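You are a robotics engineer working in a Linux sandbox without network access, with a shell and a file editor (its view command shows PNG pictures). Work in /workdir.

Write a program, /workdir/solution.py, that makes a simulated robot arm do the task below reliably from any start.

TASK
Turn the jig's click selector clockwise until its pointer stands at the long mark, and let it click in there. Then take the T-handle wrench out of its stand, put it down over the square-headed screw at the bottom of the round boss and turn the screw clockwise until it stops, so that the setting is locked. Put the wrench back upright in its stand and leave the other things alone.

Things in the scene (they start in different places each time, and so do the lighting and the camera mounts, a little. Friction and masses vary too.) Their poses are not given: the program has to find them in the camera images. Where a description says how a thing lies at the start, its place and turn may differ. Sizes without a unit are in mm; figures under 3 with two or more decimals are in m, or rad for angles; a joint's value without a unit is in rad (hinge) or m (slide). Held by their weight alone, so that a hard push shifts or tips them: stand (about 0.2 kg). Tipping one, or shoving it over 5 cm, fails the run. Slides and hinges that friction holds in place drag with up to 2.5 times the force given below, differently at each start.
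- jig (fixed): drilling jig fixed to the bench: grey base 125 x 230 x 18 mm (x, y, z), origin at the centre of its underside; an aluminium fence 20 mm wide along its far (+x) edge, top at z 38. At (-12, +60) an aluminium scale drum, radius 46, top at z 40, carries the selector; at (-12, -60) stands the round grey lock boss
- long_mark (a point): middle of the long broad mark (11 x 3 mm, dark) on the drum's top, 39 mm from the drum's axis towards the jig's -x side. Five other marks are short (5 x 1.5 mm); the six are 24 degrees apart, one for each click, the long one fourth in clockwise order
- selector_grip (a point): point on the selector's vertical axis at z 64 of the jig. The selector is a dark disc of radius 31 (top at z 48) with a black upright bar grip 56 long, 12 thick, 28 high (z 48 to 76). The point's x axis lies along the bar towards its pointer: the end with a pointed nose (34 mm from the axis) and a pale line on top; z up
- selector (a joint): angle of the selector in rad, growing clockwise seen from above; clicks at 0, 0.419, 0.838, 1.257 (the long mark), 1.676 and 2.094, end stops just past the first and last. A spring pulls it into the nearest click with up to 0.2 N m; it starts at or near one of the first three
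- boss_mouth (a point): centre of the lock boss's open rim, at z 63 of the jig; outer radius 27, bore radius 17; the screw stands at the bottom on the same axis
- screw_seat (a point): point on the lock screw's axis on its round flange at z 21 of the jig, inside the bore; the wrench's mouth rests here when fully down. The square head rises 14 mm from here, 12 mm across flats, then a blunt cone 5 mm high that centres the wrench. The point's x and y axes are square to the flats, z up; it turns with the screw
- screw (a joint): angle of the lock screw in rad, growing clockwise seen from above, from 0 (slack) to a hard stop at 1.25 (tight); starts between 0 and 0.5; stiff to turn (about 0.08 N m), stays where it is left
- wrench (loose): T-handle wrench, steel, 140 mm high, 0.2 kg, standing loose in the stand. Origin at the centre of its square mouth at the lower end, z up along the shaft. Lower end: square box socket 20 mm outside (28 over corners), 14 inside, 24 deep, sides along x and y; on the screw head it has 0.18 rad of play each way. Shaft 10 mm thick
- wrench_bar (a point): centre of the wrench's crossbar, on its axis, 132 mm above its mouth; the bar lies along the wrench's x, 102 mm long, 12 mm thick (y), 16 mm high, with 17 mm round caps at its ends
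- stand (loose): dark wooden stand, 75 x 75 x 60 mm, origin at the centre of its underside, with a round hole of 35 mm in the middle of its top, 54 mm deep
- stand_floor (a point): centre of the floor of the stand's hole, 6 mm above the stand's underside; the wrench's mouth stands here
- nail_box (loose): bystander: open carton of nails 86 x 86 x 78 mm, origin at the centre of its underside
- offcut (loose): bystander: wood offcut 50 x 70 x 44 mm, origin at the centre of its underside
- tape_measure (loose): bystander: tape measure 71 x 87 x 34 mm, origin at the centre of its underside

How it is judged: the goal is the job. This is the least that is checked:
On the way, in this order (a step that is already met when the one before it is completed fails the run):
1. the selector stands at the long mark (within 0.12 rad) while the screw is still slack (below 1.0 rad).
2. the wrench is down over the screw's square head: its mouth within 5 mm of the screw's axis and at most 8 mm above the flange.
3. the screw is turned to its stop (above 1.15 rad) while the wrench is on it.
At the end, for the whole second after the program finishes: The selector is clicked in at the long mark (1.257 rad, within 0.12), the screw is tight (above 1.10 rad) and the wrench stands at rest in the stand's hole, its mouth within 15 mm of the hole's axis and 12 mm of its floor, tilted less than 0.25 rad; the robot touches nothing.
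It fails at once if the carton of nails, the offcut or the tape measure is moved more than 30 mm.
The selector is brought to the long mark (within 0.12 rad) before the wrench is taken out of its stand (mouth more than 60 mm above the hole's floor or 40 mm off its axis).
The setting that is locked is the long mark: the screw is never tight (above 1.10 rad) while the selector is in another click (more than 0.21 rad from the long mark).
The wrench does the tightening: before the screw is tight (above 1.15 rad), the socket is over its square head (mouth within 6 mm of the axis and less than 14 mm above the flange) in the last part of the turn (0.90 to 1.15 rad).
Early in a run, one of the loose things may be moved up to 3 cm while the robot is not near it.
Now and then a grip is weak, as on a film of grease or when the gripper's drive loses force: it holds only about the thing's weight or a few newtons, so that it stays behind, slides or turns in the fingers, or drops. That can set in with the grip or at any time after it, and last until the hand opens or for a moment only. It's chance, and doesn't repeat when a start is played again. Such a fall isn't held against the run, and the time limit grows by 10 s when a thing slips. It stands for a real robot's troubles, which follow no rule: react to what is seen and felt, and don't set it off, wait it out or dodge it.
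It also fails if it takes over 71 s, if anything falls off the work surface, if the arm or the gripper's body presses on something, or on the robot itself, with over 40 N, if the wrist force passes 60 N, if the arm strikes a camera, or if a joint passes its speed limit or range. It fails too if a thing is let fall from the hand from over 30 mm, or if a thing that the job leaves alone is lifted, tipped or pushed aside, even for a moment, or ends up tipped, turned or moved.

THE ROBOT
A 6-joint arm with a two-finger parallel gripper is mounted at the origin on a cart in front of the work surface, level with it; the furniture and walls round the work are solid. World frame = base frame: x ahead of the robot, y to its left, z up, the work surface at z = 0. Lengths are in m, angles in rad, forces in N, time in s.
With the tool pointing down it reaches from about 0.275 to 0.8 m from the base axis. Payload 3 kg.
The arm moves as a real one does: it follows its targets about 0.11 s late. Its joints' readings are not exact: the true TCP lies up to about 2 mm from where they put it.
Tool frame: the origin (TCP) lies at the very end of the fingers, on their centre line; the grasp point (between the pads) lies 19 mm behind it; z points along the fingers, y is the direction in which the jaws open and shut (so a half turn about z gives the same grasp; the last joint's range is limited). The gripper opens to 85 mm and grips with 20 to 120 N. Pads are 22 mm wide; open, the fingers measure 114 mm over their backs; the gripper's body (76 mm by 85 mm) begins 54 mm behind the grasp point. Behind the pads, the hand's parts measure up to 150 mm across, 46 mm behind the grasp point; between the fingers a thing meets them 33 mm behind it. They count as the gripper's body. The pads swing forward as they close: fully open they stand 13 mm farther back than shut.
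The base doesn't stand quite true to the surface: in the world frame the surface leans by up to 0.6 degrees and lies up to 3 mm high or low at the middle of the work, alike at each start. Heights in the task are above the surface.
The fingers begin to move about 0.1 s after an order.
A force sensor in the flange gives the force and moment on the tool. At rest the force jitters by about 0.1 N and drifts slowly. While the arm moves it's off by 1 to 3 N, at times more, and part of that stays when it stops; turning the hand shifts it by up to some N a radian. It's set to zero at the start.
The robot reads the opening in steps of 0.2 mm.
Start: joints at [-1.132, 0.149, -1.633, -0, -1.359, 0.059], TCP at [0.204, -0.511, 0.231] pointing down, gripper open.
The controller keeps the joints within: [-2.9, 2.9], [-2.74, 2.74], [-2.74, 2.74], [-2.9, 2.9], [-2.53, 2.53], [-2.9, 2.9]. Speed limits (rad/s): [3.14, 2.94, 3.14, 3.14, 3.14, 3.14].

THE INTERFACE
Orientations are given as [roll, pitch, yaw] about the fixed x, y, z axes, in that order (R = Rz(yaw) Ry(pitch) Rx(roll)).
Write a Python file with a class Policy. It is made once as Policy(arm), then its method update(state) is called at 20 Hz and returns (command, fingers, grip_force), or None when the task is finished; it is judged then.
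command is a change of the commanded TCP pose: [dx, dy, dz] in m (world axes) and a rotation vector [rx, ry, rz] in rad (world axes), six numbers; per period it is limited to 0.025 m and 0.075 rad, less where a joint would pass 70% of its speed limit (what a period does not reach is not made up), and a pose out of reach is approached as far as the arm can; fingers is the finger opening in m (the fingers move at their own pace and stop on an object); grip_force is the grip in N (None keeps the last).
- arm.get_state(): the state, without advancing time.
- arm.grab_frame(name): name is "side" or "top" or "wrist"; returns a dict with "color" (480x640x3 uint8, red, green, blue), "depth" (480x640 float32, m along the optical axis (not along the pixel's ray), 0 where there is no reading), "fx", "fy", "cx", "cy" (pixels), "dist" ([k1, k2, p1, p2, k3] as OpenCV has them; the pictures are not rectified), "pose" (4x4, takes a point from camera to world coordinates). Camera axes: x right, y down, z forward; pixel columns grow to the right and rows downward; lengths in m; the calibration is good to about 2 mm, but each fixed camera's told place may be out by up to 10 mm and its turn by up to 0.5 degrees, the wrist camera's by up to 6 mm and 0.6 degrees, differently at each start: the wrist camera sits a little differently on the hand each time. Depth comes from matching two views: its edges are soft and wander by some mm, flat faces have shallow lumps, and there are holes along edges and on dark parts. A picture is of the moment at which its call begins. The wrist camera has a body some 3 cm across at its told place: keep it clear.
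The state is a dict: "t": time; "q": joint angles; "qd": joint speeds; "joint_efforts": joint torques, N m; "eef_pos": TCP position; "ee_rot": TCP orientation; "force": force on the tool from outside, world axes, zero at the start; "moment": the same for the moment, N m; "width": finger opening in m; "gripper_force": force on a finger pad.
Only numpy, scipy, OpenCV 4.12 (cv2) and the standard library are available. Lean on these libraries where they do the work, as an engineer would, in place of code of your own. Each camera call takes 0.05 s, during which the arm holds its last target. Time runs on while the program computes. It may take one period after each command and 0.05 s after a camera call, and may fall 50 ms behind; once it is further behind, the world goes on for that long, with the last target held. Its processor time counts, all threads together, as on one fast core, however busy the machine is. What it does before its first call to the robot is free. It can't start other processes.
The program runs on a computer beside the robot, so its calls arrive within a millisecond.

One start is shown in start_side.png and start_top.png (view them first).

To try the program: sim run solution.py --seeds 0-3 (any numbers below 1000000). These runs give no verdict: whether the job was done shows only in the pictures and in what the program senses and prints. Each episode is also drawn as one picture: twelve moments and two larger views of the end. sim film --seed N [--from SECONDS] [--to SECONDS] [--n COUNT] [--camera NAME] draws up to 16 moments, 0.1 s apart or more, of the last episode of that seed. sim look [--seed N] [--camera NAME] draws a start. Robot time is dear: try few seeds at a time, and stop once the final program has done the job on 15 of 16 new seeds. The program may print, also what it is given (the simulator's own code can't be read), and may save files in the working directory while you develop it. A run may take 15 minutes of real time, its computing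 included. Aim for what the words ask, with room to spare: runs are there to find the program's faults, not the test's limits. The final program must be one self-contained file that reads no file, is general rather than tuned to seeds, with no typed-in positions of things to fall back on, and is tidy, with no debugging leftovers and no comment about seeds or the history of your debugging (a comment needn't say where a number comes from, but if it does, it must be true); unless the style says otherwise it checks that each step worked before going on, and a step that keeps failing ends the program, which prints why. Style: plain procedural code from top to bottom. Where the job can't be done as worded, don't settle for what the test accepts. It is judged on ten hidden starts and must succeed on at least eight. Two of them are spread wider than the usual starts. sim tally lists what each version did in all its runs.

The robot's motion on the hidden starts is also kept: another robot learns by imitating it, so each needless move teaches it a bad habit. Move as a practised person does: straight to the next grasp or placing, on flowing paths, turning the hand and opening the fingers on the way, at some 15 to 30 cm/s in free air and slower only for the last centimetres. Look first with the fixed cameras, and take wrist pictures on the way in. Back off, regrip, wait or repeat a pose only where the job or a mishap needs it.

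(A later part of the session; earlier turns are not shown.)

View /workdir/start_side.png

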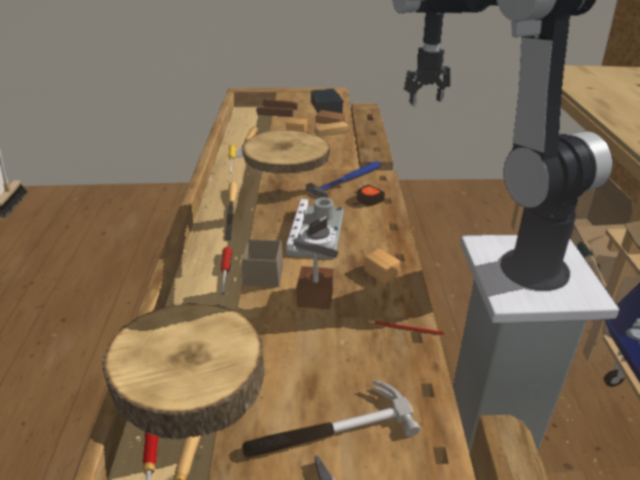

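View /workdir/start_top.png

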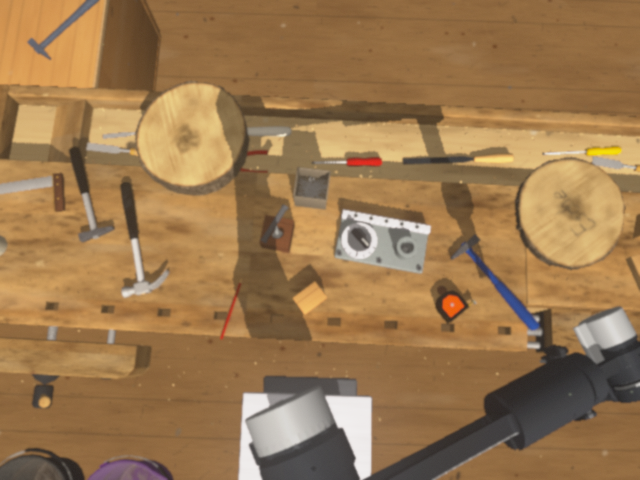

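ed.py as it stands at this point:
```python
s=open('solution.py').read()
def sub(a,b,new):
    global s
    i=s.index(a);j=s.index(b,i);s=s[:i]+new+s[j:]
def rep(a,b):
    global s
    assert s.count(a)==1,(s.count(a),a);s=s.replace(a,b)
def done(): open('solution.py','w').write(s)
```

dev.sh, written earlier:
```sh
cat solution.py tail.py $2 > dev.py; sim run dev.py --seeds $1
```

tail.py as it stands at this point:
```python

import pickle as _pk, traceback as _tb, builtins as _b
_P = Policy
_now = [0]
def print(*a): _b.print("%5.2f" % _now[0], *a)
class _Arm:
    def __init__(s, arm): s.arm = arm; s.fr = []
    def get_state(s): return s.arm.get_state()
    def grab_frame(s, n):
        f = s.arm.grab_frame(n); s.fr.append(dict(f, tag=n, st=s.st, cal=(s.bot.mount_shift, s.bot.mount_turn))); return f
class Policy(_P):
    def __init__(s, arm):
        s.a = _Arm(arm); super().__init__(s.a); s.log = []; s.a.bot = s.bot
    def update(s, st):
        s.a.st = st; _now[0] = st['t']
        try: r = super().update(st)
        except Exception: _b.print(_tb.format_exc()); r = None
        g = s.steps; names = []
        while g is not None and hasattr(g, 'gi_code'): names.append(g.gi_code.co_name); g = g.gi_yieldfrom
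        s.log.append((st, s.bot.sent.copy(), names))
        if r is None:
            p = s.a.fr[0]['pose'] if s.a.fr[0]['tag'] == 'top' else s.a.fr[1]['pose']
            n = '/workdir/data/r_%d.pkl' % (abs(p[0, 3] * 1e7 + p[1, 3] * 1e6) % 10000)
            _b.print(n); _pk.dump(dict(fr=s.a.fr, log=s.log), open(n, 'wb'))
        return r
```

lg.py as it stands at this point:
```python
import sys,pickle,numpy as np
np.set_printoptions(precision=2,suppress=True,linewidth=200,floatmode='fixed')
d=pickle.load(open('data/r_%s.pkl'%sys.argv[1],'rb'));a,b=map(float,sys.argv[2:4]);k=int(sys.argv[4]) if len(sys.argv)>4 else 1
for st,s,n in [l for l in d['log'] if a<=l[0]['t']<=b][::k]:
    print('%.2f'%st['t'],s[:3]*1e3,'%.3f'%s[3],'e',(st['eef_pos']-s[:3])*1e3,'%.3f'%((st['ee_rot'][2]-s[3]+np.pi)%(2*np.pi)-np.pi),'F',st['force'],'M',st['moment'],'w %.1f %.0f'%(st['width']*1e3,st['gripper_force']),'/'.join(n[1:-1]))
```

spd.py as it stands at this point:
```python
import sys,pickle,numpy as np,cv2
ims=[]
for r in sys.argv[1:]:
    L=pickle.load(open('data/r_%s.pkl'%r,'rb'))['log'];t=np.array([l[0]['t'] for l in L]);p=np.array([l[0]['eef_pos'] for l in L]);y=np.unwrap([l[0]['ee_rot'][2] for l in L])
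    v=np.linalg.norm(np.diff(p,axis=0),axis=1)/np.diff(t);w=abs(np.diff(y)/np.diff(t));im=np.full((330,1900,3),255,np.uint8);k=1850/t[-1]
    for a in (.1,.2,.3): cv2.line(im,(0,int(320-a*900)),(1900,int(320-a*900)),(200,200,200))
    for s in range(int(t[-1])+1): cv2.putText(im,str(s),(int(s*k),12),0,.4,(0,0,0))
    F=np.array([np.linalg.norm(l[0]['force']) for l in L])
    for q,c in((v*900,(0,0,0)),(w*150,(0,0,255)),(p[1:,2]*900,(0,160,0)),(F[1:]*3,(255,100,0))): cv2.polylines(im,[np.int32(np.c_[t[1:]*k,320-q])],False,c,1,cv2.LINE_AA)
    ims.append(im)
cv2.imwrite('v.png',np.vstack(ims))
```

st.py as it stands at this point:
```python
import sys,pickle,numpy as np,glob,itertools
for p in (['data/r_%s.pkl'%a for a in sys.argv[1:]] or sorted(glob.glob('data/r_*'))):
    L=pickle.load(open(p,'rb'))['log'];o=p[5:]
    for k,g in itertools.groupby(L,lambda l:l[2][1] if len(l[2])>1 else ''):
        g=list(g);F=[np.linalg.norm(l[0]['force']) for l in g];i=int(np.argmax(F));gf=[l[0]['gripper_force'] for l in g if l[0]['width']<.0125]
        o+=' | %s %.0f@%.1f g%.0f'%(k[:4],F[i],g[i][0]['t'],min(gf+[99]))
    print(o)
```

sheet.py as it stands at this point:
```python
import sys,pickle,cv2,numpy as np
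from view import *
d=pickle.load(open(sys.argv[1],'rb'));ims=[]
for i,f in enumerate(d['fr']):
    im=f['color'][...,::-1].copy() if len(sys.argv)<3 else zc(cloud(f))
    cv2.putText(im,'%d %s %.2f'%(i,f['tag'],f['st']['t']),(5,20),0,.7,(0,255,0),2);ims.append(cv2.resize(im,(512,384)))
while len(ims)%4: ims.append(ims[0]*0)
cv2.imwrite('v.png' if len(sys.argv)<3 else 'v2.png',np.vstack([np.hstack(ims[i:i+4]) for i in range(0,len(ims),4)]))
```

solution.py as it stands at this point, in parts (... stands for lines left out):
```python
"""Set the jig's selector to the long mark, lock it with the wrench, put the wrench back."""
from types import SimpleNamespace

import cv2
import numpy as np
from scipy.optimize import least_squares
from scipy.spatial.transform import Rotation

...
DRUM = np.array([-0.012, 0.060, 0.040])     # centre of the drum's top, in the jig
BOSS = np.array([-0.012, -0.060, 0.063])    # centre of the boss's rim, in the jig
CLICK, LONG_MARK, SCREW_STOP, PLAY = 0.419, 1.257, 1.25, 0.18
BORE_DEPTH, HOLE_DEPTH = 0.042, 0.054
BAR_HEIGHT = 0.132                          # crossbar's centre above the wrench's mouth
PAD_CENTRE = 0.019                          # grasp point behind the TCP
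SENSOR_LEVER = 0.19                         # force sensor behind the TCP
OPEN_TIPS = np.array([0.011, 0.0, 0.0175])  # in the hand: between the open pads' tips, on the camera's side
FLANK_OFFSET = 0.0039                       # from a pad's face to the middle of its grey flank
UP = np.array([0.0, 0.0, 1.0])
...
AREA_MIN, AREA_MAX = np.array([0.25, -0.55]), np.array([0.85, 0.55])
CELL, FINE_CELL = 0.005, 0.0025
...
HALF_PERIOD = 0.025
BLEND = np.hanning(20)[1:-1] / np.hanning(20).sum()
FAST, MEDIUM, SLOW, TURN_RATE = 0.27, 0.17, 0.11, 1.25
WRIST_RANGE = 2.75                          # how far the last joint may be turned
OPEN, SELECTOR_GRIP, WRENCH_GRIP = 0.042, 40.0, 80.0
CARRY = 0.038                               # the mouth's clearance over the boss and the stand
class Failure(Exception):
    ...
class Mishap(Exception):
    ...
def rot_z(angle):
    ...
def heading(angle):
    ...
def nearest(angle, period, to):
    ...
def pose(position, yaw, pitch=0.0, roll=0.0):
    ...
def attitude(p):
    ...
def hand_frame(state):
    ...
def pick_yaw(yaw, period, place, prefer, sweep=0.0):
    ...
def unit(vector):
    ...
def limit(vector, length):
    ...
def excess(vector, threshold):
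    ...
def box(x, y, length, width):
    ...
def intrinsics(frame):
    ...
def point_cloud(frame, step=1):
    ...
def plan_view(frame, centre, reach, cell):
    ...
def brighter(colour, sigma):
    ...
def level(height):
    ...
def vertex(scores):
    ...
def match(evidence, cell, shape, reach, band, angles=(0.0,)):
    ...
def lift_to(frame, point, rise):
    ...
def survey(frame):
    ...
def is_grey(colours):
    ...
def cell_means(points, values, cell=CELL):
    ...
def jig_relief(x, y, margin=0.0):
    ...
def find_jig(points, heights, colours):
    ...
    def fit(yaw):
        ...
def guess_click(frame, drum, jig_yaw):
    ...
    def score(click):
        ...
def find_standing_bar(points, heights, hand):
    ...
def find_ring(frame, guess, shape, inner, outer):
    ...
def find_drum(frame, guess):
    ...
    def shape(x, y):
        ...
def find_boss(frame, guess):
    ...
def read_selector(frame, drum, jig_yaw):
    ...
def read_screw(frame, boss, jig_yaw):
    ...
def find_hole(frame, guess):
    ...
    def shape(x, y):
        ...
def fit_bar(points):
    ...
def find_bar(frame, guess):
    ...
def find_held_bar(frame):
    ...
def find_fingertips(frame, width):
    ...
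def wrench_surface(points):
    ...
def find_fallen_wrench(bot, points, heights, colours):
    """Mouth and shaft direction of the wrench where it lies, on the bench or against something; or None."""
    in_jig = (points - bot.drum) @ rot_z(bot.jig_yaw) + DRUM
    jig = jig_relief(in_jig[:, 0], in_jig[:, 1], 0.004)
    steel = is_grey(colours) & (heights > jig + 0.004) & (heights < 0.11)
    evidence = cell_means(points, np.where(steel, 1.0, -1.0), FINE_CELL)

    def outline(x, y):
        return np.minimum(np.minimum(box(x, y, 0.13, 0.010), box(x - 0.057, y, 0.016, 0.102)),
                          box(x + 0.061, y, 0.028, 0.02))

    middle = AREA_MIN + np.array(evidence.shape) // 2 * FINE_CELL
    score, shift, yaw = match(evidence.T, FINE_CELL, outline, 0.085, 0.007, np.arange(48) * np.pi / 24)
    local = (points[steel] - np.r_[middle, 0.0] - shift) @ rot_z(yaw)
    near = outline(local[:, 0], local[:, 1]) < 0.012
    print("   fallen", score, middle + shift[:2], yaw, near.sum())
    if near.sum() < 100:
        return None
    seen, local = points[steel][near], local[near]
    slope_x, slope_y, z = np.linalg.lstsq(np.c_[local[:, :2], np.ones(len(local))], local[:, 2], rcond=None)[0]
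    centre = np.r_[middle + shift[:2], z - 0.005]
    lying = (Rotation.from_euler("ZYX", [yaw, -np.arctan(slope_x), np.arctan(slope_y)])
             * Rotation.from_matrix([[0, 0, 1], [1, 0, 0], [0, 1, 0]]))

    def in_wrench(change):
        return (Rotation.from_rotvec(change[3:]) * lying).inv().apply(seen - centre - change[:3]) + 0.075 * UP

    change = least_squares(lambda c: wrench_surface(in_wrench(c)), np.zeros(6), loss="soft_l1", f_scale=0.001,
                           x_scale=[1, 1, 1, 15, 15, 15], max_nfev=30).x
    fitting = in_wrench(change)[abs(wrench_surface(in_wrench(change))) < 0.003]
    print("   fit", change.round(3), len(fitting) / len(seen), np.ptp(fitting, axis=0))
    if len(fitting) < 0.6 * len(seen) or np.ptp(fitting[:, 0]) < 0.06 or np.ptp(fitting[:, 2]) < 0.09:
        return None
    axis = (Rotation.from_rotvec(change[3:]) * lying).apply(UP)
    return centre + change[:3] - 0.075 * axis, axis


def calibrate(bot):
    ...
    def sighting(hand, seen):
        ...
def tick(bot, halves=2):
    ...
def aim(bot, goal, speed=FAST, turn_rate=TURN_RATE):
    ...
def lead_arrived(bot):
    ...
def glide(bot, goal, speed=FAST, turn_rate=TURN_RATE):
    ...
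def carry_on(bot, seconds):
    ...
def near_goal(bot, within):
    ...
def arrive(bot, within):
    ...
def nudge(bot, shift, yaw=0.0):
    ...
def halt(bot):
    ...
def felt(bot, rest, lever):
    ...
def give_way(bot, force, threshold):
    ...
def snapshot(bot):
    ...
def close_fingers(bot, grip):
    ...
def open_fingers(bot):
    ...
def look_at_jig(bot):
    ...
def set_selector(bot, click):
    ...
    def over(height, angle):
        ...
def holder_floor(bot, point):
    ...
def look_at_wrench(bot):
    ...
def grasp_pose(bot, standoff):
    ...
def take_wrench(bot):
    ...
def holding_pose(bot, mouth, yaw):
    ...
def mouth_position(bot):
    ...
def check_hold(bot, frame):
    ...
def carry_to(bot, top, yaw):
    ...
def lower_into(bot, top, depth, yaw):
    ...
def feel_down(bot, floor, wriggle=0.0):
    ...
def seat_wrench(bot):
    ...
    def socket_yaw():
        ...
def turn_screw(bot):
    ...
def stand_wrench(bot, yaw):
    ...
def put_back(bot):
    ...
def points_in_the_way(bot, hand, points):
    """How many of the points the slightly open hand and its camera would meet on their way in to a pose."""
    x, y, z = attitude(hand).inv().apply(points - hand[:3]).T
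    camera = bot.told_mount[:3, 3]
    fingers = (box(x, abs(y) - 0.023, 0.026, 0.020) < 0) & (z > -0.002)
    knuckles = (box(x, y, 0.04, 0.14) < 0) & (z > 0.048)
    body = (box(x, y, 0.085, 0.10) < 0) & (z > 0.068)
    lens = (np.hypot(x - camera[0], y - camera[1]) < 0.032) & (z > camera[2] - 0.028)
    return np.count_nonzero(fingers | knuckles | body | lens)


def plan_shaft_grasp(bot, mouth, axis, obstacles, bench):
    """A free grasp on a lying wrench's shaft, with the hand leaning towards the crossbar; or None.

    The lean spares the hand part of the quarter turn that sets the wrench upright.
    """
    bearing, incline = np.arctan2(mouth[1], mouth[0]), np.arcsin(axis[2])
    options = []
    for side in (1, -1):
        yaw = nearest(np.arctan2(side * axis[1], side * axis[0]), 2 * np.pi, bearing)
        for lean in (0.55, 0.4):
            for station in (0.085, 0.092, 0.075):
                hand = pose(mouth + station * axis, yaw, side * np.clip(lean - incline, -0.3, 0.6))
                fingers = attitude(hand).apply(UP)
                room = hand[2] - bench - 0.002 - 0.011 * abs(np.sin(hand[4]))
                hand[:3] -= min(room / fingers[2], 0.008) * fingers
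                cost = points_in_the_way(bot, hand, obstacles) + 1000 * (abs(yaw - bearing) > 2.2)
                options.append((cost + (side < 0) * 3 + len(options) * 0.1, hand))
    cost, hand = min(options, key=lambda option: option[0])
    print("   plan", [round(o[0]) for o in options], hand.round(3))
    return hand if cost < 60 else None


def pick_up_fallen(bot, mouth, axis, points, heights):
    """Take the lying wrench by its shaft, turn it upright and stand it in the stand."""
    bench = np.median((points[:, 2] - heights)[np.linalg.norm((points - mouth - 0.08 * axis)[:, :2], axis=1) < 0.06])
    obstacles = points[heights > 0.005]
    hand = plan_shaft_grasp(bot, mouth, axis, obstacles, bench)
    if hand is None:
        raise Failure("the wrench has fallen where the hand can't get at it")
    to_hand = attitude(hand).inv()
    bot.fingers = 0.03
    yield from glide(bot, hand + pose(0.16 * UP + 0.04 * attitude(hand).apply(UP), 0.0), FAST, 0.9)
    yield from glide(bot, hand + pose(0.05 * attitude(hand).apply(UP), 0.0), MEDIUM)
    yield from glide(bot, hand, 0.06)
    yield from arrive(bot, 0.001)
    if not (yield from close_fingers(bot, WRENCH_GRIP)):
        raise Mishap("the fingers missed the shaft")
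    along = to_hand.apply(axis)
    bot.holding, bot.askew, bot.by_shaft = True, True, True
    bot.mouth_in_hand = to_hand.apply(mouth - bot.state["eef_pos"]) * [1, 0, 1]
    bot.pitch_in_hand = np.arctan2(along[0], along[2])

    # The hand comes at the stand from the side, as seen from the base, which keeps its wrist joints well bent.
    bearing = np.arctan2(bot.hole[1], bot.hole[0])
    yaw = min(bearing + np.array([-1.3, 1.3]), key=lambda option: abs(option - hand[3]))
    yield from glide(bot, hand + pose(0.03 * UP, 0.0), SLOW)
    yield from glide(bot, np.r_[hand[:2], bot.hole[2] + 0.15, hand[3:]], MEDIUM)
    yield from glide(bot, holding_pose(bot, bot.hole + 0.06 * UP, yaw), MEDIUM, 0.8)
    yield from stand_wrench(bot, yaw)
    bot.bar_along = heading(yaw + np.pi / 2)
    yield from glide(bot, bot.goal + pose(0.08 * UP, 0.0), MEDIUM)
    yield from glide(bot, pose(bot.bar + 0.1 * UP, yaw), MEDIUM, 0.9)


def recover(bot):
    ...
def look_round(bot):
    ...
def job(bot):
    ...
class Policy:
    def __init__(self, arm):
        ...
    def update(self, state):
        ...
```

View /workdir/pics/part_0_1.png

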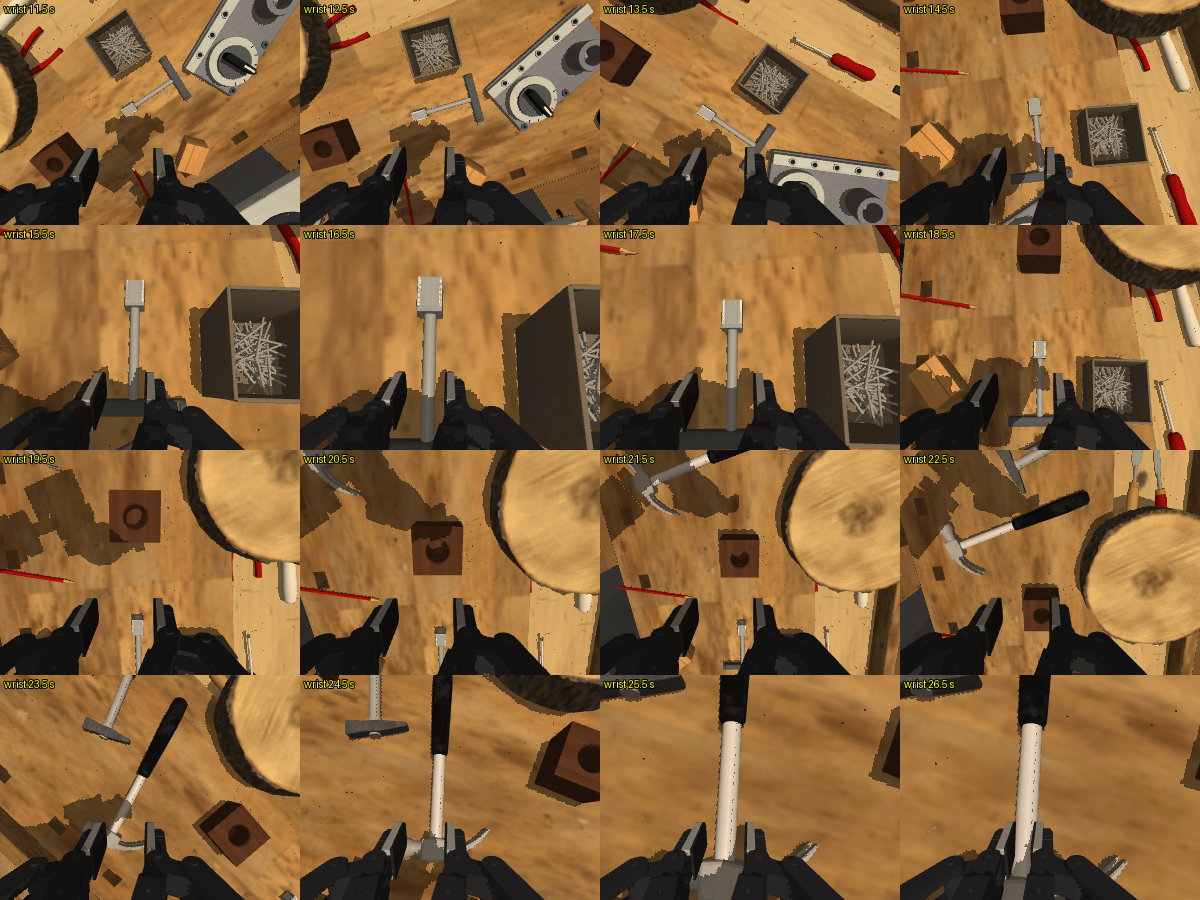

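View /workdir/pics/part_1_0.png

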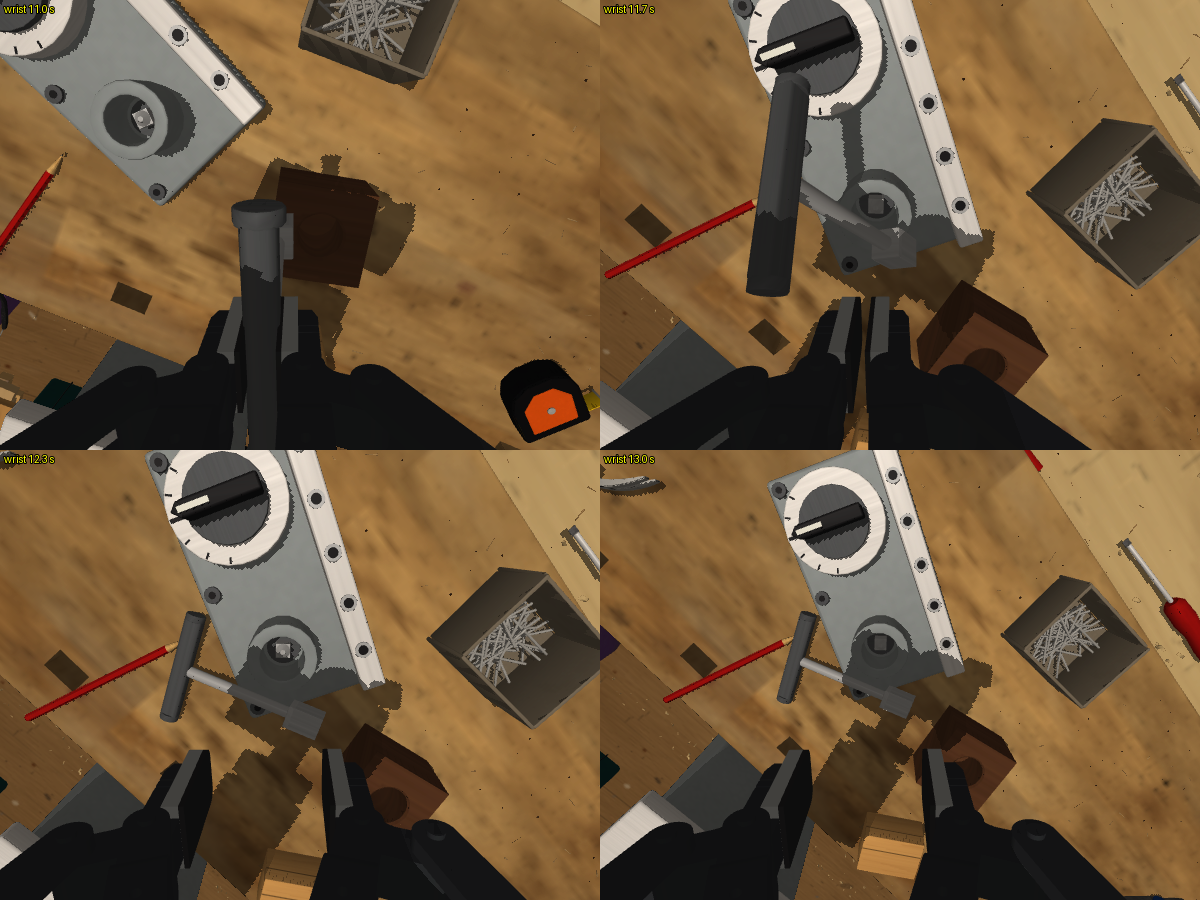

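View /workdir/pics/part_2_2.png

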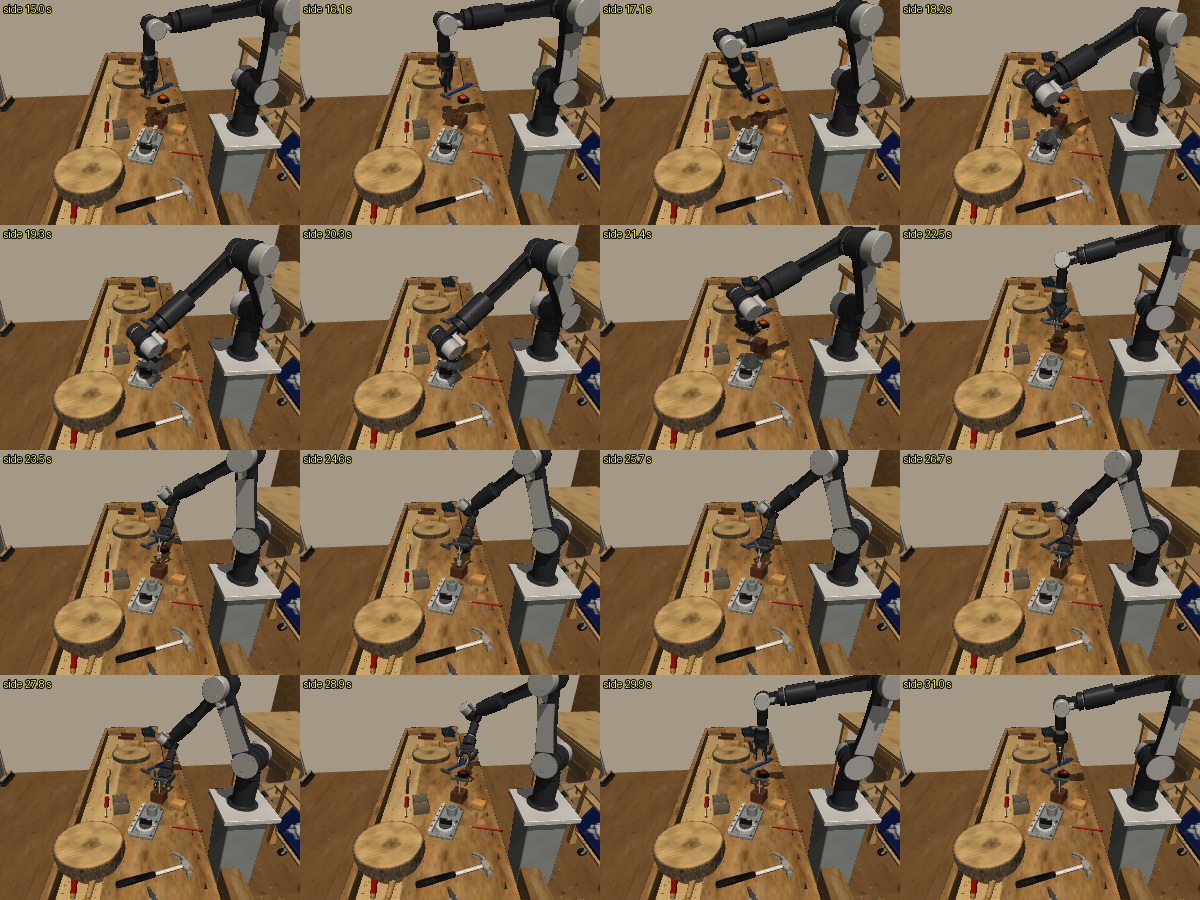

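```bash
cd /workdir; rm -rf old data/r_* data/e_*; cat > tail.py <<'E'

import pickle as _pk, traceback as _tb, builtins as _b, os as _os
_P = Policy
_now = [0]
def print(*a): _b.print("%5.2f" % _now[0], *a)
class _Arm:
    def __init__(s, arm): s.arm = arm; s.n = 0; s.dir = None
    def get_state(s): return s.arm.get_state()
    def grab_frame(s, n):
        f = s.arm.grab_frame(n)
        if s.dir is None:
            s.dir = '/workdir/data/r_%d' % (int(f['color'].sum()) % 9000 + 1000); _os.makedirs(s.dir, exist_ok=True); _b.print(s.dir); s.log = open(s.dir + '/log', 'wb')
        _pk.dump(dict(f, tag=n, st=s.st, cal=(s.bot.mount_shift, s.bot.mount_turn), bot={k: v for k, v in vars(s.bot).items() if k != 'arm'}), open(s.dir + '/f%02d' % s.n, 'wb')); s.n += 1
        return f
class Policy(_P):
    def __init__(s, arm):
        s.a = _Arm(arm); super().__init__(s.a); s.log = []; s.a.bot = s.bot
    def update(s, st):
        s.a.st = st; _now[0] = st['t']
        try: r = super().update(st)
        except Exception: _b.print(_tb.format_exc()); r = None
        g = s.steps; names = []
        while g is not None and hasattr(g, 'gi_code'): names.append(g.gi_code.co_name); g = g.gi_yieldfrom
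        s.log.append((st, s.bot.sent.copy(), names)); _pk.dump(s.log[-1], s.a.log); s.a.log.flush()
        return r
E
cat > ld.py <<'E'
import pickle,glob
def load(r,frames=False):
    r=str(r);p=r if '/' in r else 'data/r_'+r;L=[];f=open(p+'/log','rb')
    try:
        while 1: L.append(pickle.load(f))
    except EOFError: pass
    return dict(log=L,fr=[pickle.load(open(q,'rb')) for q in sorted(glob.glob(p+'/f*'))] if frames else [])
E
sed -i "s|pickle.load(open('data/r_%s.pkl'%sys.argv\[1\],'rb'))|__import__('ld').load(sys.argv[1])|" lg.py
sed -i "s|pickle.load(open('data/r_%s.pkl'%r,'rb'))|__import__('ld').load(r)|" spd.py
sed -i "s|pickle.load(open(p,'rb'))|__import__('ld').load(p)|; s|r_%s.pkl|r_%s|" st.py
sed -i "s|pickle.load(open(sys.argv\[1\],'rb'))|__import__('ld').load(sys.argv[1],1)|" sheet.py
cat > e7.py <<'E'
from ed import *
rep("len(fitting) < 0.6 * len(seen)","len(fitting) < 0.78 * len(seen)")
sub("    options = []\n    for side in (1, -1)","    cost, hand = min",'''    options = []
    choices = itertools.product((0.008, 0.002), (1, -1), (0.55, 0.4), (0.085, 0.095, 0.104, 0.075))
    for rank, (depth, side, lean, station) in enumerate(choices):
        yaw = nearest(np.arctan2(side * axis[1], side * axis[0]), 2 * np.pi, bearing)
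        hand = pose(mouth + station * axis, yaw, side * np.clip(lean - incline, -0.3, 0.6))
        fingers = attitude(hand).apply(UP)
        room = hand[2] - bench - 0.001 - 0.011 * abs(np.sin(hand[4]))
        hand[:3] -= min(room / fingers[2], depth) * fingers
        cost = points_in_the_way(bot, hand, obstacles) + 1000 * (abs(yaw - bearing) > 2.2)
        options.append((cost + 0.5 * rank, hand))
''')
rep("from types","import itertools\nfrom types")
rep("    bot.fingers = 0.03\n","    bot.fingers, bot.bar = 0.028, mouth + 0.07 * axis\n")
rep("box(x, abs(y) - 0.023, 0.026, 0.020) < 0) & (z > -0.002)","box(x, abs(y) - 0.018, 0.024, 0.010) < 0) & (z > -0.001)")
rep("    knuckles = ","    backs = (box(x, abs(y) - 0.022, 0.026, 0.018) < 0) & (z > 0.008)\n    knuckles = ")
rep("fingers | knuckles","fingers | backs | knuckles")
done()
E
python3 e7.py; sh dev.sh 0-1 drop.py | grep -vE "ring|drawn|screw 0|selector 0|calib"
```

```text
seed 0: ran (41.47 s, 0.27 s of it while the program computed)
  peaks (forces smoothed over 0.04 s; joint_speed as a share of its limit): {'wrist_N': 25.77, 'joint_speed': 0.55}
  printed:
    /workdir/data/r_3864
     0.00    click 0.0
     8.55    bar [ 0.4859 -0.0378  0.1414] [ 0.953  0.301 -0.018] 0.0985
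     8.55    hole score 0.69 yaw 0.291 [ 0.4847 -0.0381  0.0628]
     8.90    bar [ 0.4861 -0.039   0.1411] [ 0.955  0.296 -0.014] 0.1005
     8.90    hole score 0.69 yaw 0.281 [ 0.4848 -0.0377  0.063 ]
    10.35    held [-0.0014 -0.0001  0.0185] -0.007
    11.15 INJECT [0.496 0.033 0.221]
    11.20    held [-0.0011  0.      0.0188] 0.001
    11.40    held [-0.0021 -0.0003 -0.0141] 0.034
    11.40 The wrench has shifted in the fingers.
    11.75 Taking the wrench anew: the wrench slipped out of the fingers.
    13.10    hole score 0.47 yaw 0.252 [ 0.4847 -0.0354  0.0616]
    13.10    fallen 0.8291953802108765 [0.43797464 0.19809303] 2.1715809120301732 4373
    13.10    fit [ 0.001  0.001  0.001 -0.005  0.012  0.001] 0.9439743882917905 [0.10381611 0.02307943 0.14554498]
    13.10    plan [0, 0, 1, 2, 2, 2, 3, 4, 4, 4, 5, 6, 6, 6, 7, 8, 8, 8, 9, 10, 10, 10, 11, 12, 12, 12, 13, 14, 14, 14, 15, 16] [0.436 0.203 0.015 2.175 0.6   0.   ]
    23.52    down [-0.0002  0.0002  0.0011] [-0.  -0.   0.4] caught 0
    24.92    down [ 0.0003 -0.0003  0.0032] [ 3.1  9.5 13.1] caught 0
    28.82    bar [ 0.4856 -0.0372  0.141 ] [ 0.944 -0.331 -0.008] 0.1012
    28.82    hole score 0.71 yaw 0.271 [ 0.4844 -0.038   0.0628]
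    29.17    bar [ 0.486  -0.0378  0.141 ] [ 0.938 -0.347 -0.013] 0.1008
    29.17    hole score 0.69 yaw 0.278 [ 0.4844 -0.0384  0.0629]
    30.62    held [ 0.     -0.0003  0.0189] -0.002
    31.47    held [-0.0004  0.0002  0.0189] 0.005
    31.67    held [-0.0003 -0.0003  0.0188] 0.001
    33.77    down [ 0.0002 -0.0003  0.001 ] [-0.  -0.   0.4] caught 0
    33.82    held [-0.0002 -0.0001  0.0187] -0.005
    35.92    stop at 1.505916389082818
    36.57    held [-0.0006 -0.0002  0.0186] -0.000
    37.52    held [-0.0001  0.0002  0.0187] -0.005
    37.52    hole score 0.88 yaw 0.275 [ 0.4837 -0.0386  0.0626]
    37.72    held [-0.0001 -0.0005  0.0189] 0.005
    39.12    down [ 0.0004 -0.0004  0.0011] [-0.1  0.2  0.9] caught 0
    40.12    bar [ 0.4848 -0.0389  0.141 ] [ 0.656 -0.755 -0.   ] 0.1007
    40.12    hole score 0.73 yaw 0.274 [ 0.484  -0.0395  0.0629]
    40.12 Done: selector at the long mark, screw tight, wrench in its stand.
seed 1: ran (42.71 s, 0.26 s of it while the program computed)
  peaks (forces smoothed over 0.04 s; joint_speed as a share of its limit): {'wrist_N': 25.67, 'joint_speed': 0.42}
  printed:
    /workdir/data/r_1507
     0.00    click 0.838
     7.19    bar [0.5649 0.2745 0.141 ] [ 0.601 -0.799 -0.016] 0.0992
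     7.19    hole score 0.69 yaw 1.482 [0.5636 0.2752 0.0626]
     7.54    bar [0.5643 0.2758 0.1408] [ 0.6   -0.8   -0.016] 0.1006
     7.54    hole score 0.68 yaw 1.470 [0.5639 0.2754 0.0626]
     8.99    held [-0.0005 -0.0005  0.0191] 0.003
     9.79 INJECT [0.56  0.2   0.219]
    10.34 Taking the wrench anew: the wrench slipped out of the fingers.
    11.69    hole score 0.56 yaw 1.459 [0.5629 0.2742 0.0629]
    11.69    fallen 0.9004044532775879 [0.53873749 0.0289991 ] 4.607641364180849 3662
    11.69    fit [-0.    -0.001 -0.001 -0.011  0.002  0.007] 0.9929000546149646 [0.10212116 0.01798074 0.14170326]
    11.69    plan [1416, 1654, 1650, 1244, 441, 630, 521, 82, 4, 4, 5, 6, 6, 6, 7, 8, 1414, 1662, 1658, 1224, 419, 566, 409, 88, 12, 12, 13, 14, 14, 14, 15, 16] [ 0.538  0.02   0.009  1.473 -0.569  0.   ]
    20.36    hole score 0.25 yaw 1.474 [0.562  0.2744 0.0622]
    22.61    down [ 0.     -0.0002  0.0011] [-0.   0.1  0.1] caught 0
    24.16    down [-0.0005 -0.0012  0.001 ] [-0.  -0.1  0.3] caught 0
    27.91    bar [0.564  0.2746 0.1408] [ 0.984  0.18  -0.011] 0.1009
    27.91    hole score 0.73 yaw 1.449 [0.5643 0.2763 0.0625]
    28.26    bar [0.5644 0.2742 0.1409] [ 0.983  0.184 -0.01 ] 0.1007
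    28.26    hole score 0.71 yaw 1.446 [0.5642 0.2764 0.0625]
    29.71    held [ 0.0001 -0.0003  0.0183] -0.021
    31.91    held [-0.0001  0.0002  0.0186] -0.006
    32.11    held [ 0.0001 -0.0003  0.0181] -0.020
    33.96    down [ 0.     -0.0005  0.0011] [-0.   0.  -0.4] caught 1
    34.01    held [-0.0002 -0.0002  0.0185] 0.002
    36.36    stop at 1.538707698001088
    37.01    held [0.0002 0.0003 0.0166] -0.014
    39.11    held [-0.0001 -0.      0.0167] 0.005
    39.11    hole score 0.45 yaw 1.464 [0.563  0.2749 0.0624]
    39.31    held [0.0001 0.0001 0.0168] -0.002
    40.41    down [ 0.0003 -0.0002  0.0031] [-0.6 -0.8 13.9] caught 0
    41.36    bar [0.5658 0.2757 0.141 ] [ 0.816 -0.578  0.002] 0.0995
    41.36    hole score 0.69 yaw 1.456 [0.5641 0.2759 0.0626]
    41.36 Done: selector at the long mark, screw tight, wrench in its stand.
2 run
```

```bash
cd /workdir; python3 lg.py 1507 15.6 17.4 2; echo;  python3 lg.py 1507 35.9 37.2; echo; python3 lg.py 3864 16.6 18 3; echo; python3 lg.py 3864 23.5 25.4 3; python3 st.py; python3 - <<'E'
from ld import *;import numpy as np
for r in (1507,3864):
    q=np.array([l[0]['q'] for l in load(r)['log']]);print(q.min(0).round(2),q.max(0).round(2))
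E
python3 spd.py 1507 3864
```

View /workdir/v.png

```text
15.61 [535.75  -1.17  41.70] 1.473 e [-0.66 -5.15 10.05] -0.003 F [-2.78  4.65  0.77] M [-0.37  0.02  0.08] w 28.1 0 recover/pick_up_fallen/glide
15.71 [536.06   2.04  36.64] 1.473 e [-0.66 -8.14  8.06] -0.007 F [-3.19  4.30  1.16] M [-0.38  0.02  0.08] w 28.1 0 recover/pick_up_fallen/glide
15.81 [536.38   5.26  31.59] 1.473 e [-0.31 -8.96  8.24] -0.007 F [-2.21  4.73  0.98] M [-0.37  0.02  0.07] w 28.1 0 recover/pick_up_fallen/glide
15.91 [536.70   8.48  26.53] 1.473 e [-0.11 -7.90  8.54] -0.004 F [-2.92  5.45  1.26] M [-0.36  0.02  0.09] w 28.1 0 recover/pick_up_fallen/glide
16.01 [537.01  11.70  21.48] 1.473 e [-0.15 -6.69  8.49] -0.002 F [-2.70  3.80  2.43] M [-0.34  0.02  0.08] w 28.1 0 recover/pick_up_fallen/glide
16.11 [537.33  14.89  16.48] 1.473 e [-0.25 -5.79  8.28] -0.001 F [-2.90  3.63  1.68] M [-0.34  0.01  0.06] w 28.1 0 recover/pick_up_fallen/arrive
16.21 [537.59  17.60  12.22] 1.473 e [-0.27 -4.83  7.40] -0.000 F [-2.82  4.46  1.78] M [-0.35  0.02  0.07] w 28.1 0 recover/pick_up_fallen/arrive
16.31 [537.75  19.15   9.78] 1.473 e [-0.22 -3.17  5.08] -0.000 F [-2.38  5.13  1.19] M [-0.35  0.01  0.08] w 28.1 0 recover/pick_up_fallen/arrive
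16.41 [537.79  19.59   9.09] 1.473 e [-0.19 -1.32  2.28] -0.000 F [-2.65  4.28  1.79] M [-0.35  0.02  0.06] w 28.1 0 recover/pick_up_fallen/arrive
16.51 [537.79  19.62   9.06] 1.473 e [-0.13 -0.30  0.73] -0.000 F [-2.94  4.35  1.32] M [-0.34  0.02  0.07] w 28.1 0 recover/pick_up_fallen/close_fingers
16.61 [537.79  19.62   9.06] 1.473 e [ 0.02 -0.15  0.52] 0.000 F [-2.93  4.90  1.87] M [-0.35  0.01  0.08] w 28.1 0 recover/pick_up_fallen/close_fingers
16.71 [537.79  19.62   9.06] 1.473 e [ 0.07 -0.16  0.51] 0.000 F [-2.95  4.98  1.70] M [-0.35  0.01  0.08] w 14.7 0 recover/pick_up_fallen/close_fingers
16.81 [537.79  19.62   9.10] 1.473 e [ 0.26 -0.08  0.60] -0.000 F [-3.37  2.77 10.19] M [ 0.19 -0.02  0.12] w 6.1 79 recover/pick_up_fallen/glide
16.91 [537.79  19.62  10.36] 1.473 e [ 0.27 -0.05 -0.66] -0.000 F [-3.30  2.90  9.83] M [ 0.23 -0.03  0.11] w 6.1 79 recover/pick_up_fallen/glide
17.01 [537.79  19.62  15.30] 1.473 e [ 0.27 -0.05 -5.60] -0.000 F [-3.30  2.95 10.01] M [ 0.24 -0.03  0.09] w 6.1 79 recover/pick_up_fallen/glide
17.11 [537.79  19.62  24.23] 1.473 e [  0.30  -0.06 -14.41] -0.001 F [-3.37  4.96  0.89] M [-0.39  0.06  0.12] w 6.1 78 recover/pick_up_fallen/glide
17.21 [537.79  19.62  34.98] 1.473 e [  0.04   0.73 -20.16] -0.008 F [-3.10  5.66 -2.32] M [-0.59  0.05  0.09] w 6.1 78 recover/pick_up_fallen/glide
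17.31 [537.79  19.62  47.46] 1.473 e [ -0.55   0.77 -21.13] -0.007 F [-1.88  4.77 -2.57] M [-0.57  0.06  0.07] w 6.1 78 recover/pick_up_fallen/glide

35.91 [ 538.34 -245.42  137.10] -1.215 e [-0.28 -1.00  0.55] 0.072 F [ 0.89  0.73 -0.19] M [ 0.17 -0.14  0.14] w 11.0 56 turn_screw
35.96 [ 538.34 -245.42  137.10] -1.232 e [-0.34 -1.21  0.58] 0.064 F [ 0.81  0.93 -0.61] M [ 0.15 -0.18  0.23] w 11.0 56 turn_screw
36.01 [ 538.34 -245.42  137.10] -1.250 e [-0.36 -1.25  0.58] 0.060 F [ 0.10  0.90 -1.81] M [ 0.13 -0.14  0.30] w 11.0 56 turn_screw
36.06 [ 538.34 -245.42  137.10] -1.267 e [-0.36 -1.25  0.59] 0.058 F [ 0.97  0.57 -1.64] M [ 0.10 -0.14  0.36] w 11.0 56 turn_screw
36.11 [ 538.34 -245.42  137.10] -1.285 e [-0.36 -1.25  0.59] 0.057 F [ 0.22  0.14 -2.18] M [ 0.10 -0.12  0.40] w 11.0 56 turn_screw
36.16 [ 538.34 -245.42  137.10] -1.302 e [-0.36 -1.25  0.59] 0.056 F [ 0.34  1.01 -1.63] M [ 0.07 -0.11  0.44] w 11.0 56 turn_screw
36.21 [ 538.34 -245.42  137.10] -1.320 e [-0.36 -1.25  0.59] 0.056 F [ 0.41  0.70 -1.25] M [ 0.06 -0.12  0.49] w 11.0 57 turn_screw
36.26 [ 538.34 -245.42  137.10] -1.337 e [-0.36 -1.25  0.59] 0.056 F [ 0.25  0.98 -0.84] M [ 0.06 -0.10  0.53] w 11.0 57 turn_screw
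36.31 [ 538.34 -245.42  137.10] -1.355 e [-0.36 -1.25  0.59] 0.056 F [ 0.08  0.49 -1.18] M [ 0.05 -0.11  0.55] w 11.0 57 turn_screw
36.36 [ 538.34 -245.42  137.10] -1.354 e [-0.36 -1.26  0.59] 0.038 F [ 0.82  0.51 -0.83] M [ 0.05 -0.10  0.59] w 11.0 57 turn_screw/glide
36.41 [ 538.34 -245.42  137.10] -1.351 e [-0.36 -1.25  0.59] 0.019 F [ 0.78 -0.12 -0.96] M [ 0.05 -0.08  0.60] w 11.0 57 turn_screw/glide
36.46 [ 538.34 -245.42  137.10] -1.340 e [-0.36 -1.26  0.59] -0.002 F [ 0.12 -0.07 -0.72] M [ 0.04 -0.08  0.59] w 11.0 57 turn_screw/glide
36.51 [ 538.34 -245.42  137.10] -1.319 e [-0.36 -1.26  0.59] -0.027 F [ 0.22 -0.16 -1.78] M [ 0.04 -0.09  0.57] w 11.0 57 turn_screw/glide
36.56 [ 538.34 -245.42  137.14] -1.286 e [-0.36 -1.25  0.55] -0.060 F [ 0.18  0.16 -2.04] M [ 0.04 -0.10  0.55] w 11.0 57 put_back/stand_wrench/carry_to/glide
36.61 [ 538.38 -245.44  137.46] -1.245 e [-0.39 -1.24  0.23] -0.088 F [ 0.23  0.19 -0.89] M [ 0.03 -0.14  0.36] w 11.0 56 put_back/stand_wrench/carry_to/glide
36.66 [ 538.49 -245.49  138.39] -1.205 e [-0.50 -1.19 -0.70] -0.107 F [-0.07  0.16 -0.59] M [ 0.04 -0.17  0.25] w 11.0 56 put_back/stand_wrench/carry_to/glide
36.71 [ 538.70 -245.58  140.27] -1.172 e [-0.71 -1.09 -2.58] -0.110 F [ 0.80  0.36 -0.15] M [ 0.04 -0.19  0.22] w 11.0 56 put_back/stand_wrench/carry_to/glide
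36.76 [ 539.03 -245.73  143.25] -1.150 e [-1.04 -0.95 -5.56] -0.097 F [ 0.85  0.31 -1.21] M [ 0.05 -0.21  0.20] w 11.0 56 put_back/stand_wrench/carry_to/carry_on
36.81 [ 539.42 -245.91  147.33] -1.139 e [-1.42 -0.77 -9.63] -0.075 F [ 0.68  0.44 -0.85] M [ 0.05 -0.22  0.16] w 11.0 56 put_back/stand_wrench/carry_to/carry_on
36.86 [ 539.77 -246.07  152.43] -1.135 e [ -1.82  -0.59 -14.73] -0.050 F [ 0.83 -0.22 -1.18] M [ 0.03 -0.28  0.12] w 11.0 56 put_back/stand_wrench/carry_to/carry_on
36.91 [ 540.01 -246.18  158.43] -1.135 e [ -2.82  -0.16 -20.44] -0.030 F [ 2.03 -0.02 -3.41] M [ 0.13 -0.45  0.12] w 11.0 55 put_back/stand_wrench/carry_to/carry_on
36.96 [ 540.02 -246.18  168.81] -1.135 e [ -3.67   0.19 -29.23] -0.017 F [ 2.93  1.51 -6.68] M [ 0.16 -0.78  0.12] w 10.4 84 put_back/stand_wrench/carry_to/snapshot
37.01 [ 539.68 -246.03  180.60] -1.135 e [ -3.44   0.07 -37.05] -0.010 F [ 3.60  0.24 -5.85] M [ 0.05 -0.94  0.08] w 10.4 84 put_back/stand_wrench/carry_to/glide
37.11 [ 539.38 -245.78  188.84] -1.135 e [ -1.92  -0.72 -29.63] -0.004 F [ 0.81  1.11 -2.98] M [-0.00 -0.01  0.02] w 10.4 84 put_back/stand_wrench/carry_to/glide
37.16 [ 539.11 -244.86  196.72] -1.134 e [ -1.01  -1.89 -28.95] -0.004 F [ 0.21  0.37 -3.21] M [ 0.00 -0.02  0.01] w 10.4 84 put_back/stand_wrench/carry_to/glide

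16.62 [431.98 208.78  24.35] 2.175 e [-3.00  4.71  8.22] 0.001 F [-1.99 -9.87  2.31] M [-0.03  0.27 -0.06] w 28.1 0 recover/pick_up_fallen/glide
16.77 [434.54 205.06  17.75] 2.175 e [-2.50  3.66  7.26] 0.000 F [-1.62 -9.82  1.93] M [-0.03  0.24 -0.06] w 28.1 0 recover/pick_up_fallen/arrive
16.92 [435.66 203.44  14.86] 2.175 e [-1.15  1.37  3.57] 0.000 F [ -0.96 -10.08   2.11] M [-0.04  0.24 -0.03] w 28.1 0 recover/pick_up_fallen/arrive
17.07 [435.75 203.32  14.65] 2.175 e [-0.13 -0.33  0.75] 0.000 F [-1.30 -9.56  2.96] M [-0.02  0.25 -0.06] w 28.1 0 recover/pick_up_fallen/close_fingers
17.22 [435.75 203.32  14.65] 2.175 e [ 0.12 -0.34  0.53] -0.000 F [-1.41 -9.39  2.83] M [-0.03  0.26 -0.04] w 22.1 0 recover/pick_up_fallen/close_fingers
17.37 [435.75 203.32  15.01] 2.175 e [ 0.24 -0.30  0.26] 0.000 F [-3.49 -9.14  8.55] M [-0.44  0.18 -0.17] w 6.5 78 recover/pick_up_fallen/glide
17.52 [435.75 203.32  20.89] 2.175 e [ 0.29 -0.31 -5.60] 0.000 F [-3.12 -9.66  7.74] M [-0.42  0.20 -0.16] w 6.5 78 recover/pick_up_fallen/glide
17.67 [435.75 203.32  35.05] 2.175 e [  0.79  -0.24 -17.05] 0.008 F [-2.08 -9.44 -1.41] M [ 0.27  0.45 -0.04] w 6.5 78 recover/pick_up_fallen/glide
17.82 [435.75 203.32  53.04] 2.175 e [ -0.33  -1.62 -20.41] 0.004 F [-4.12 -5.90 -1.74] M [ 0.90  0.90 -0.04] w 6.5 78 recover/pick_up_fallen/glide
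17.97 [435.75 203.32  76.53] 2.175 e [ -1.21  -2.55 -25.90] 0.003 F [-7.30  0.35 -2.70] M [2.00 1.59 0.07] w 6.5 79 recover/pick_up_fallen/glide

23.52 [487.11 -31.32 134.64] 1.222 e [-0.22  0.03  0.71] -0.002 F [-4.63 -4.71 -6.29] M [-1.21  0.43  0.16] w 6.5 78 recover/pick_up_fallen/stand_wrench/lower_into/glide
23.67 [487.11 -31.32 133.20] 1.222 e [-0.21  0.02  1.77] -0.001 F [-4.69 -5.69 -6.59] M [-1.20  0.42  0.15] w 6.5 78 recover/pick_up_fallen/stand_wrench/lower_into/glide
23.82 [487.11 -31.32 127.72] 1.222 e [-0.28  0.04  5.69] 0.000 F [-4.16 -5.42 -6.58] M [-1.19  0.41  0.14] w 6.5 78 recover/pick_up_fallen/stand_wrench/lower_into/glide
23.97 [487.11 -31.32 120.28] 1.222 e [-0.69  0.23  7.47] -0.002 F [-5.06 -5.25 -7.35] M [-1.23  0.41  0.18] w 6.5 78 recover/pick_up_fallen/stand_wrench/lower_into/glide
24.12 [487.11 -31.32 112.78] 1.222 e [-0.97  0.79  7.31] -0.006 F [-4.11 -4.79 -5.75] M [-1.19  0.40  0.12] w 6.5 78 recover/pick_up_fallen/stand_wrench/lower_into/glide
24.27 [487.11 -31.32 105.37] 1.222 e [-1.58  1.20  6.81] -0.009 F [-4.29 -5.72 -6.49] M [-1.26  0.41  0.13] w 6.5 78 recover/pick_up_fallen/stand_wrench/lower_into/arrive
24.42 [487.11 -31.32 100.02] 1.222 e [-0.66  0.56  5.50] -0.004 F [-4.75 -5.58 -5.97] M [-1.19  0.42  0.15] w 6.5 78 recover/pick_up_fallen/stand_wrench/lower_into/arrive
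24.57 [487.11 -31.32  97.07] 1.222 e [-0.30  0.12  3.35] -0.003 F [-4.27 -4.19 -6.22] M [-1.20  0.42  0.15] w 6.5 78 recover/pick_up_fallen/stand_wrench/feel_down
24.72 [487.11 -31.32  93.25] 1.222 e [-0.03 -0.52  4.31] -0.001 F [-5.68 -5.17 -6.52] M [-1.19  0.43  0.18] w 6.5 78 recover/pick_up_fallen/stand_wrench/feel_down
24.87 [487.11 -31.32  91.23] 1.222 e [ 0.05 -0.56  2.72] -0.001 F [-4.79 -5.23 -6.89] M [-1.21  0.43  0.16] w 6.5 78 recover/pick_up_fallen/stand_wrench/feel_down
25.02 [487.11 -31.32  91.23] 1.222 e [ 1.04 -0.57  2.19] 0.001 F [-7.20 -6.29 10.61] M [ 1.49 -0.13  0.56] w 6.5 79 recover/pick_up_fallen/stand_wrench/open_fingers
25.17 [486.48 -33.05  92.05] 1.222 e [1.76 1.01 0.60] 0.001 F [-4.31 -5.07 -4.37] M [-0.78  0.25  0.14] w 27.3 0 recover/pick_up_fallen/stand_wrench/glide
25.32 [482.12 -45.05  97.76] 1.222 e [ 6.03 11.38 -5.12] -0.002 F [-4.54 -3.88 -3.79] M [-0.73  0.26  0.15] w 42.0 0 recover/pick_up_fallen/stand_wrench/glide
r_1507 | set_ 25@4.4 g48 | take 6@5.5 g99 | seat 12@8.5 g0 | reco 11@17.1 g0 | take 9@26.6 g99 | seat 12@29.3 g57 | turn 6@34.6 g56 | put_ 11@40.5 g55 |  2@41.4 g99
r_3864 | set_ 29@4.7 g44 | take 9@8.7 g99 | seat 16@9.9 g0 | reco 14@25.0 g0 | take 10@27.4 g99 | seat 14@30.4 g78 | turn 10@36.1 g78 | put_ 11@36.1 g78 |  3@40.1 g99
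[-1.13 -0.07 -1.91 -0.77 -1.91 -2.09] [ 0.9   0.98 -1.01  0.65 -1.    1.48]
[-1.13 -0.26 -2.08 -0.7  -1.65 -2.42] [ 0.91  0.49 -1.57  1.07 -1.01  2.35]
```

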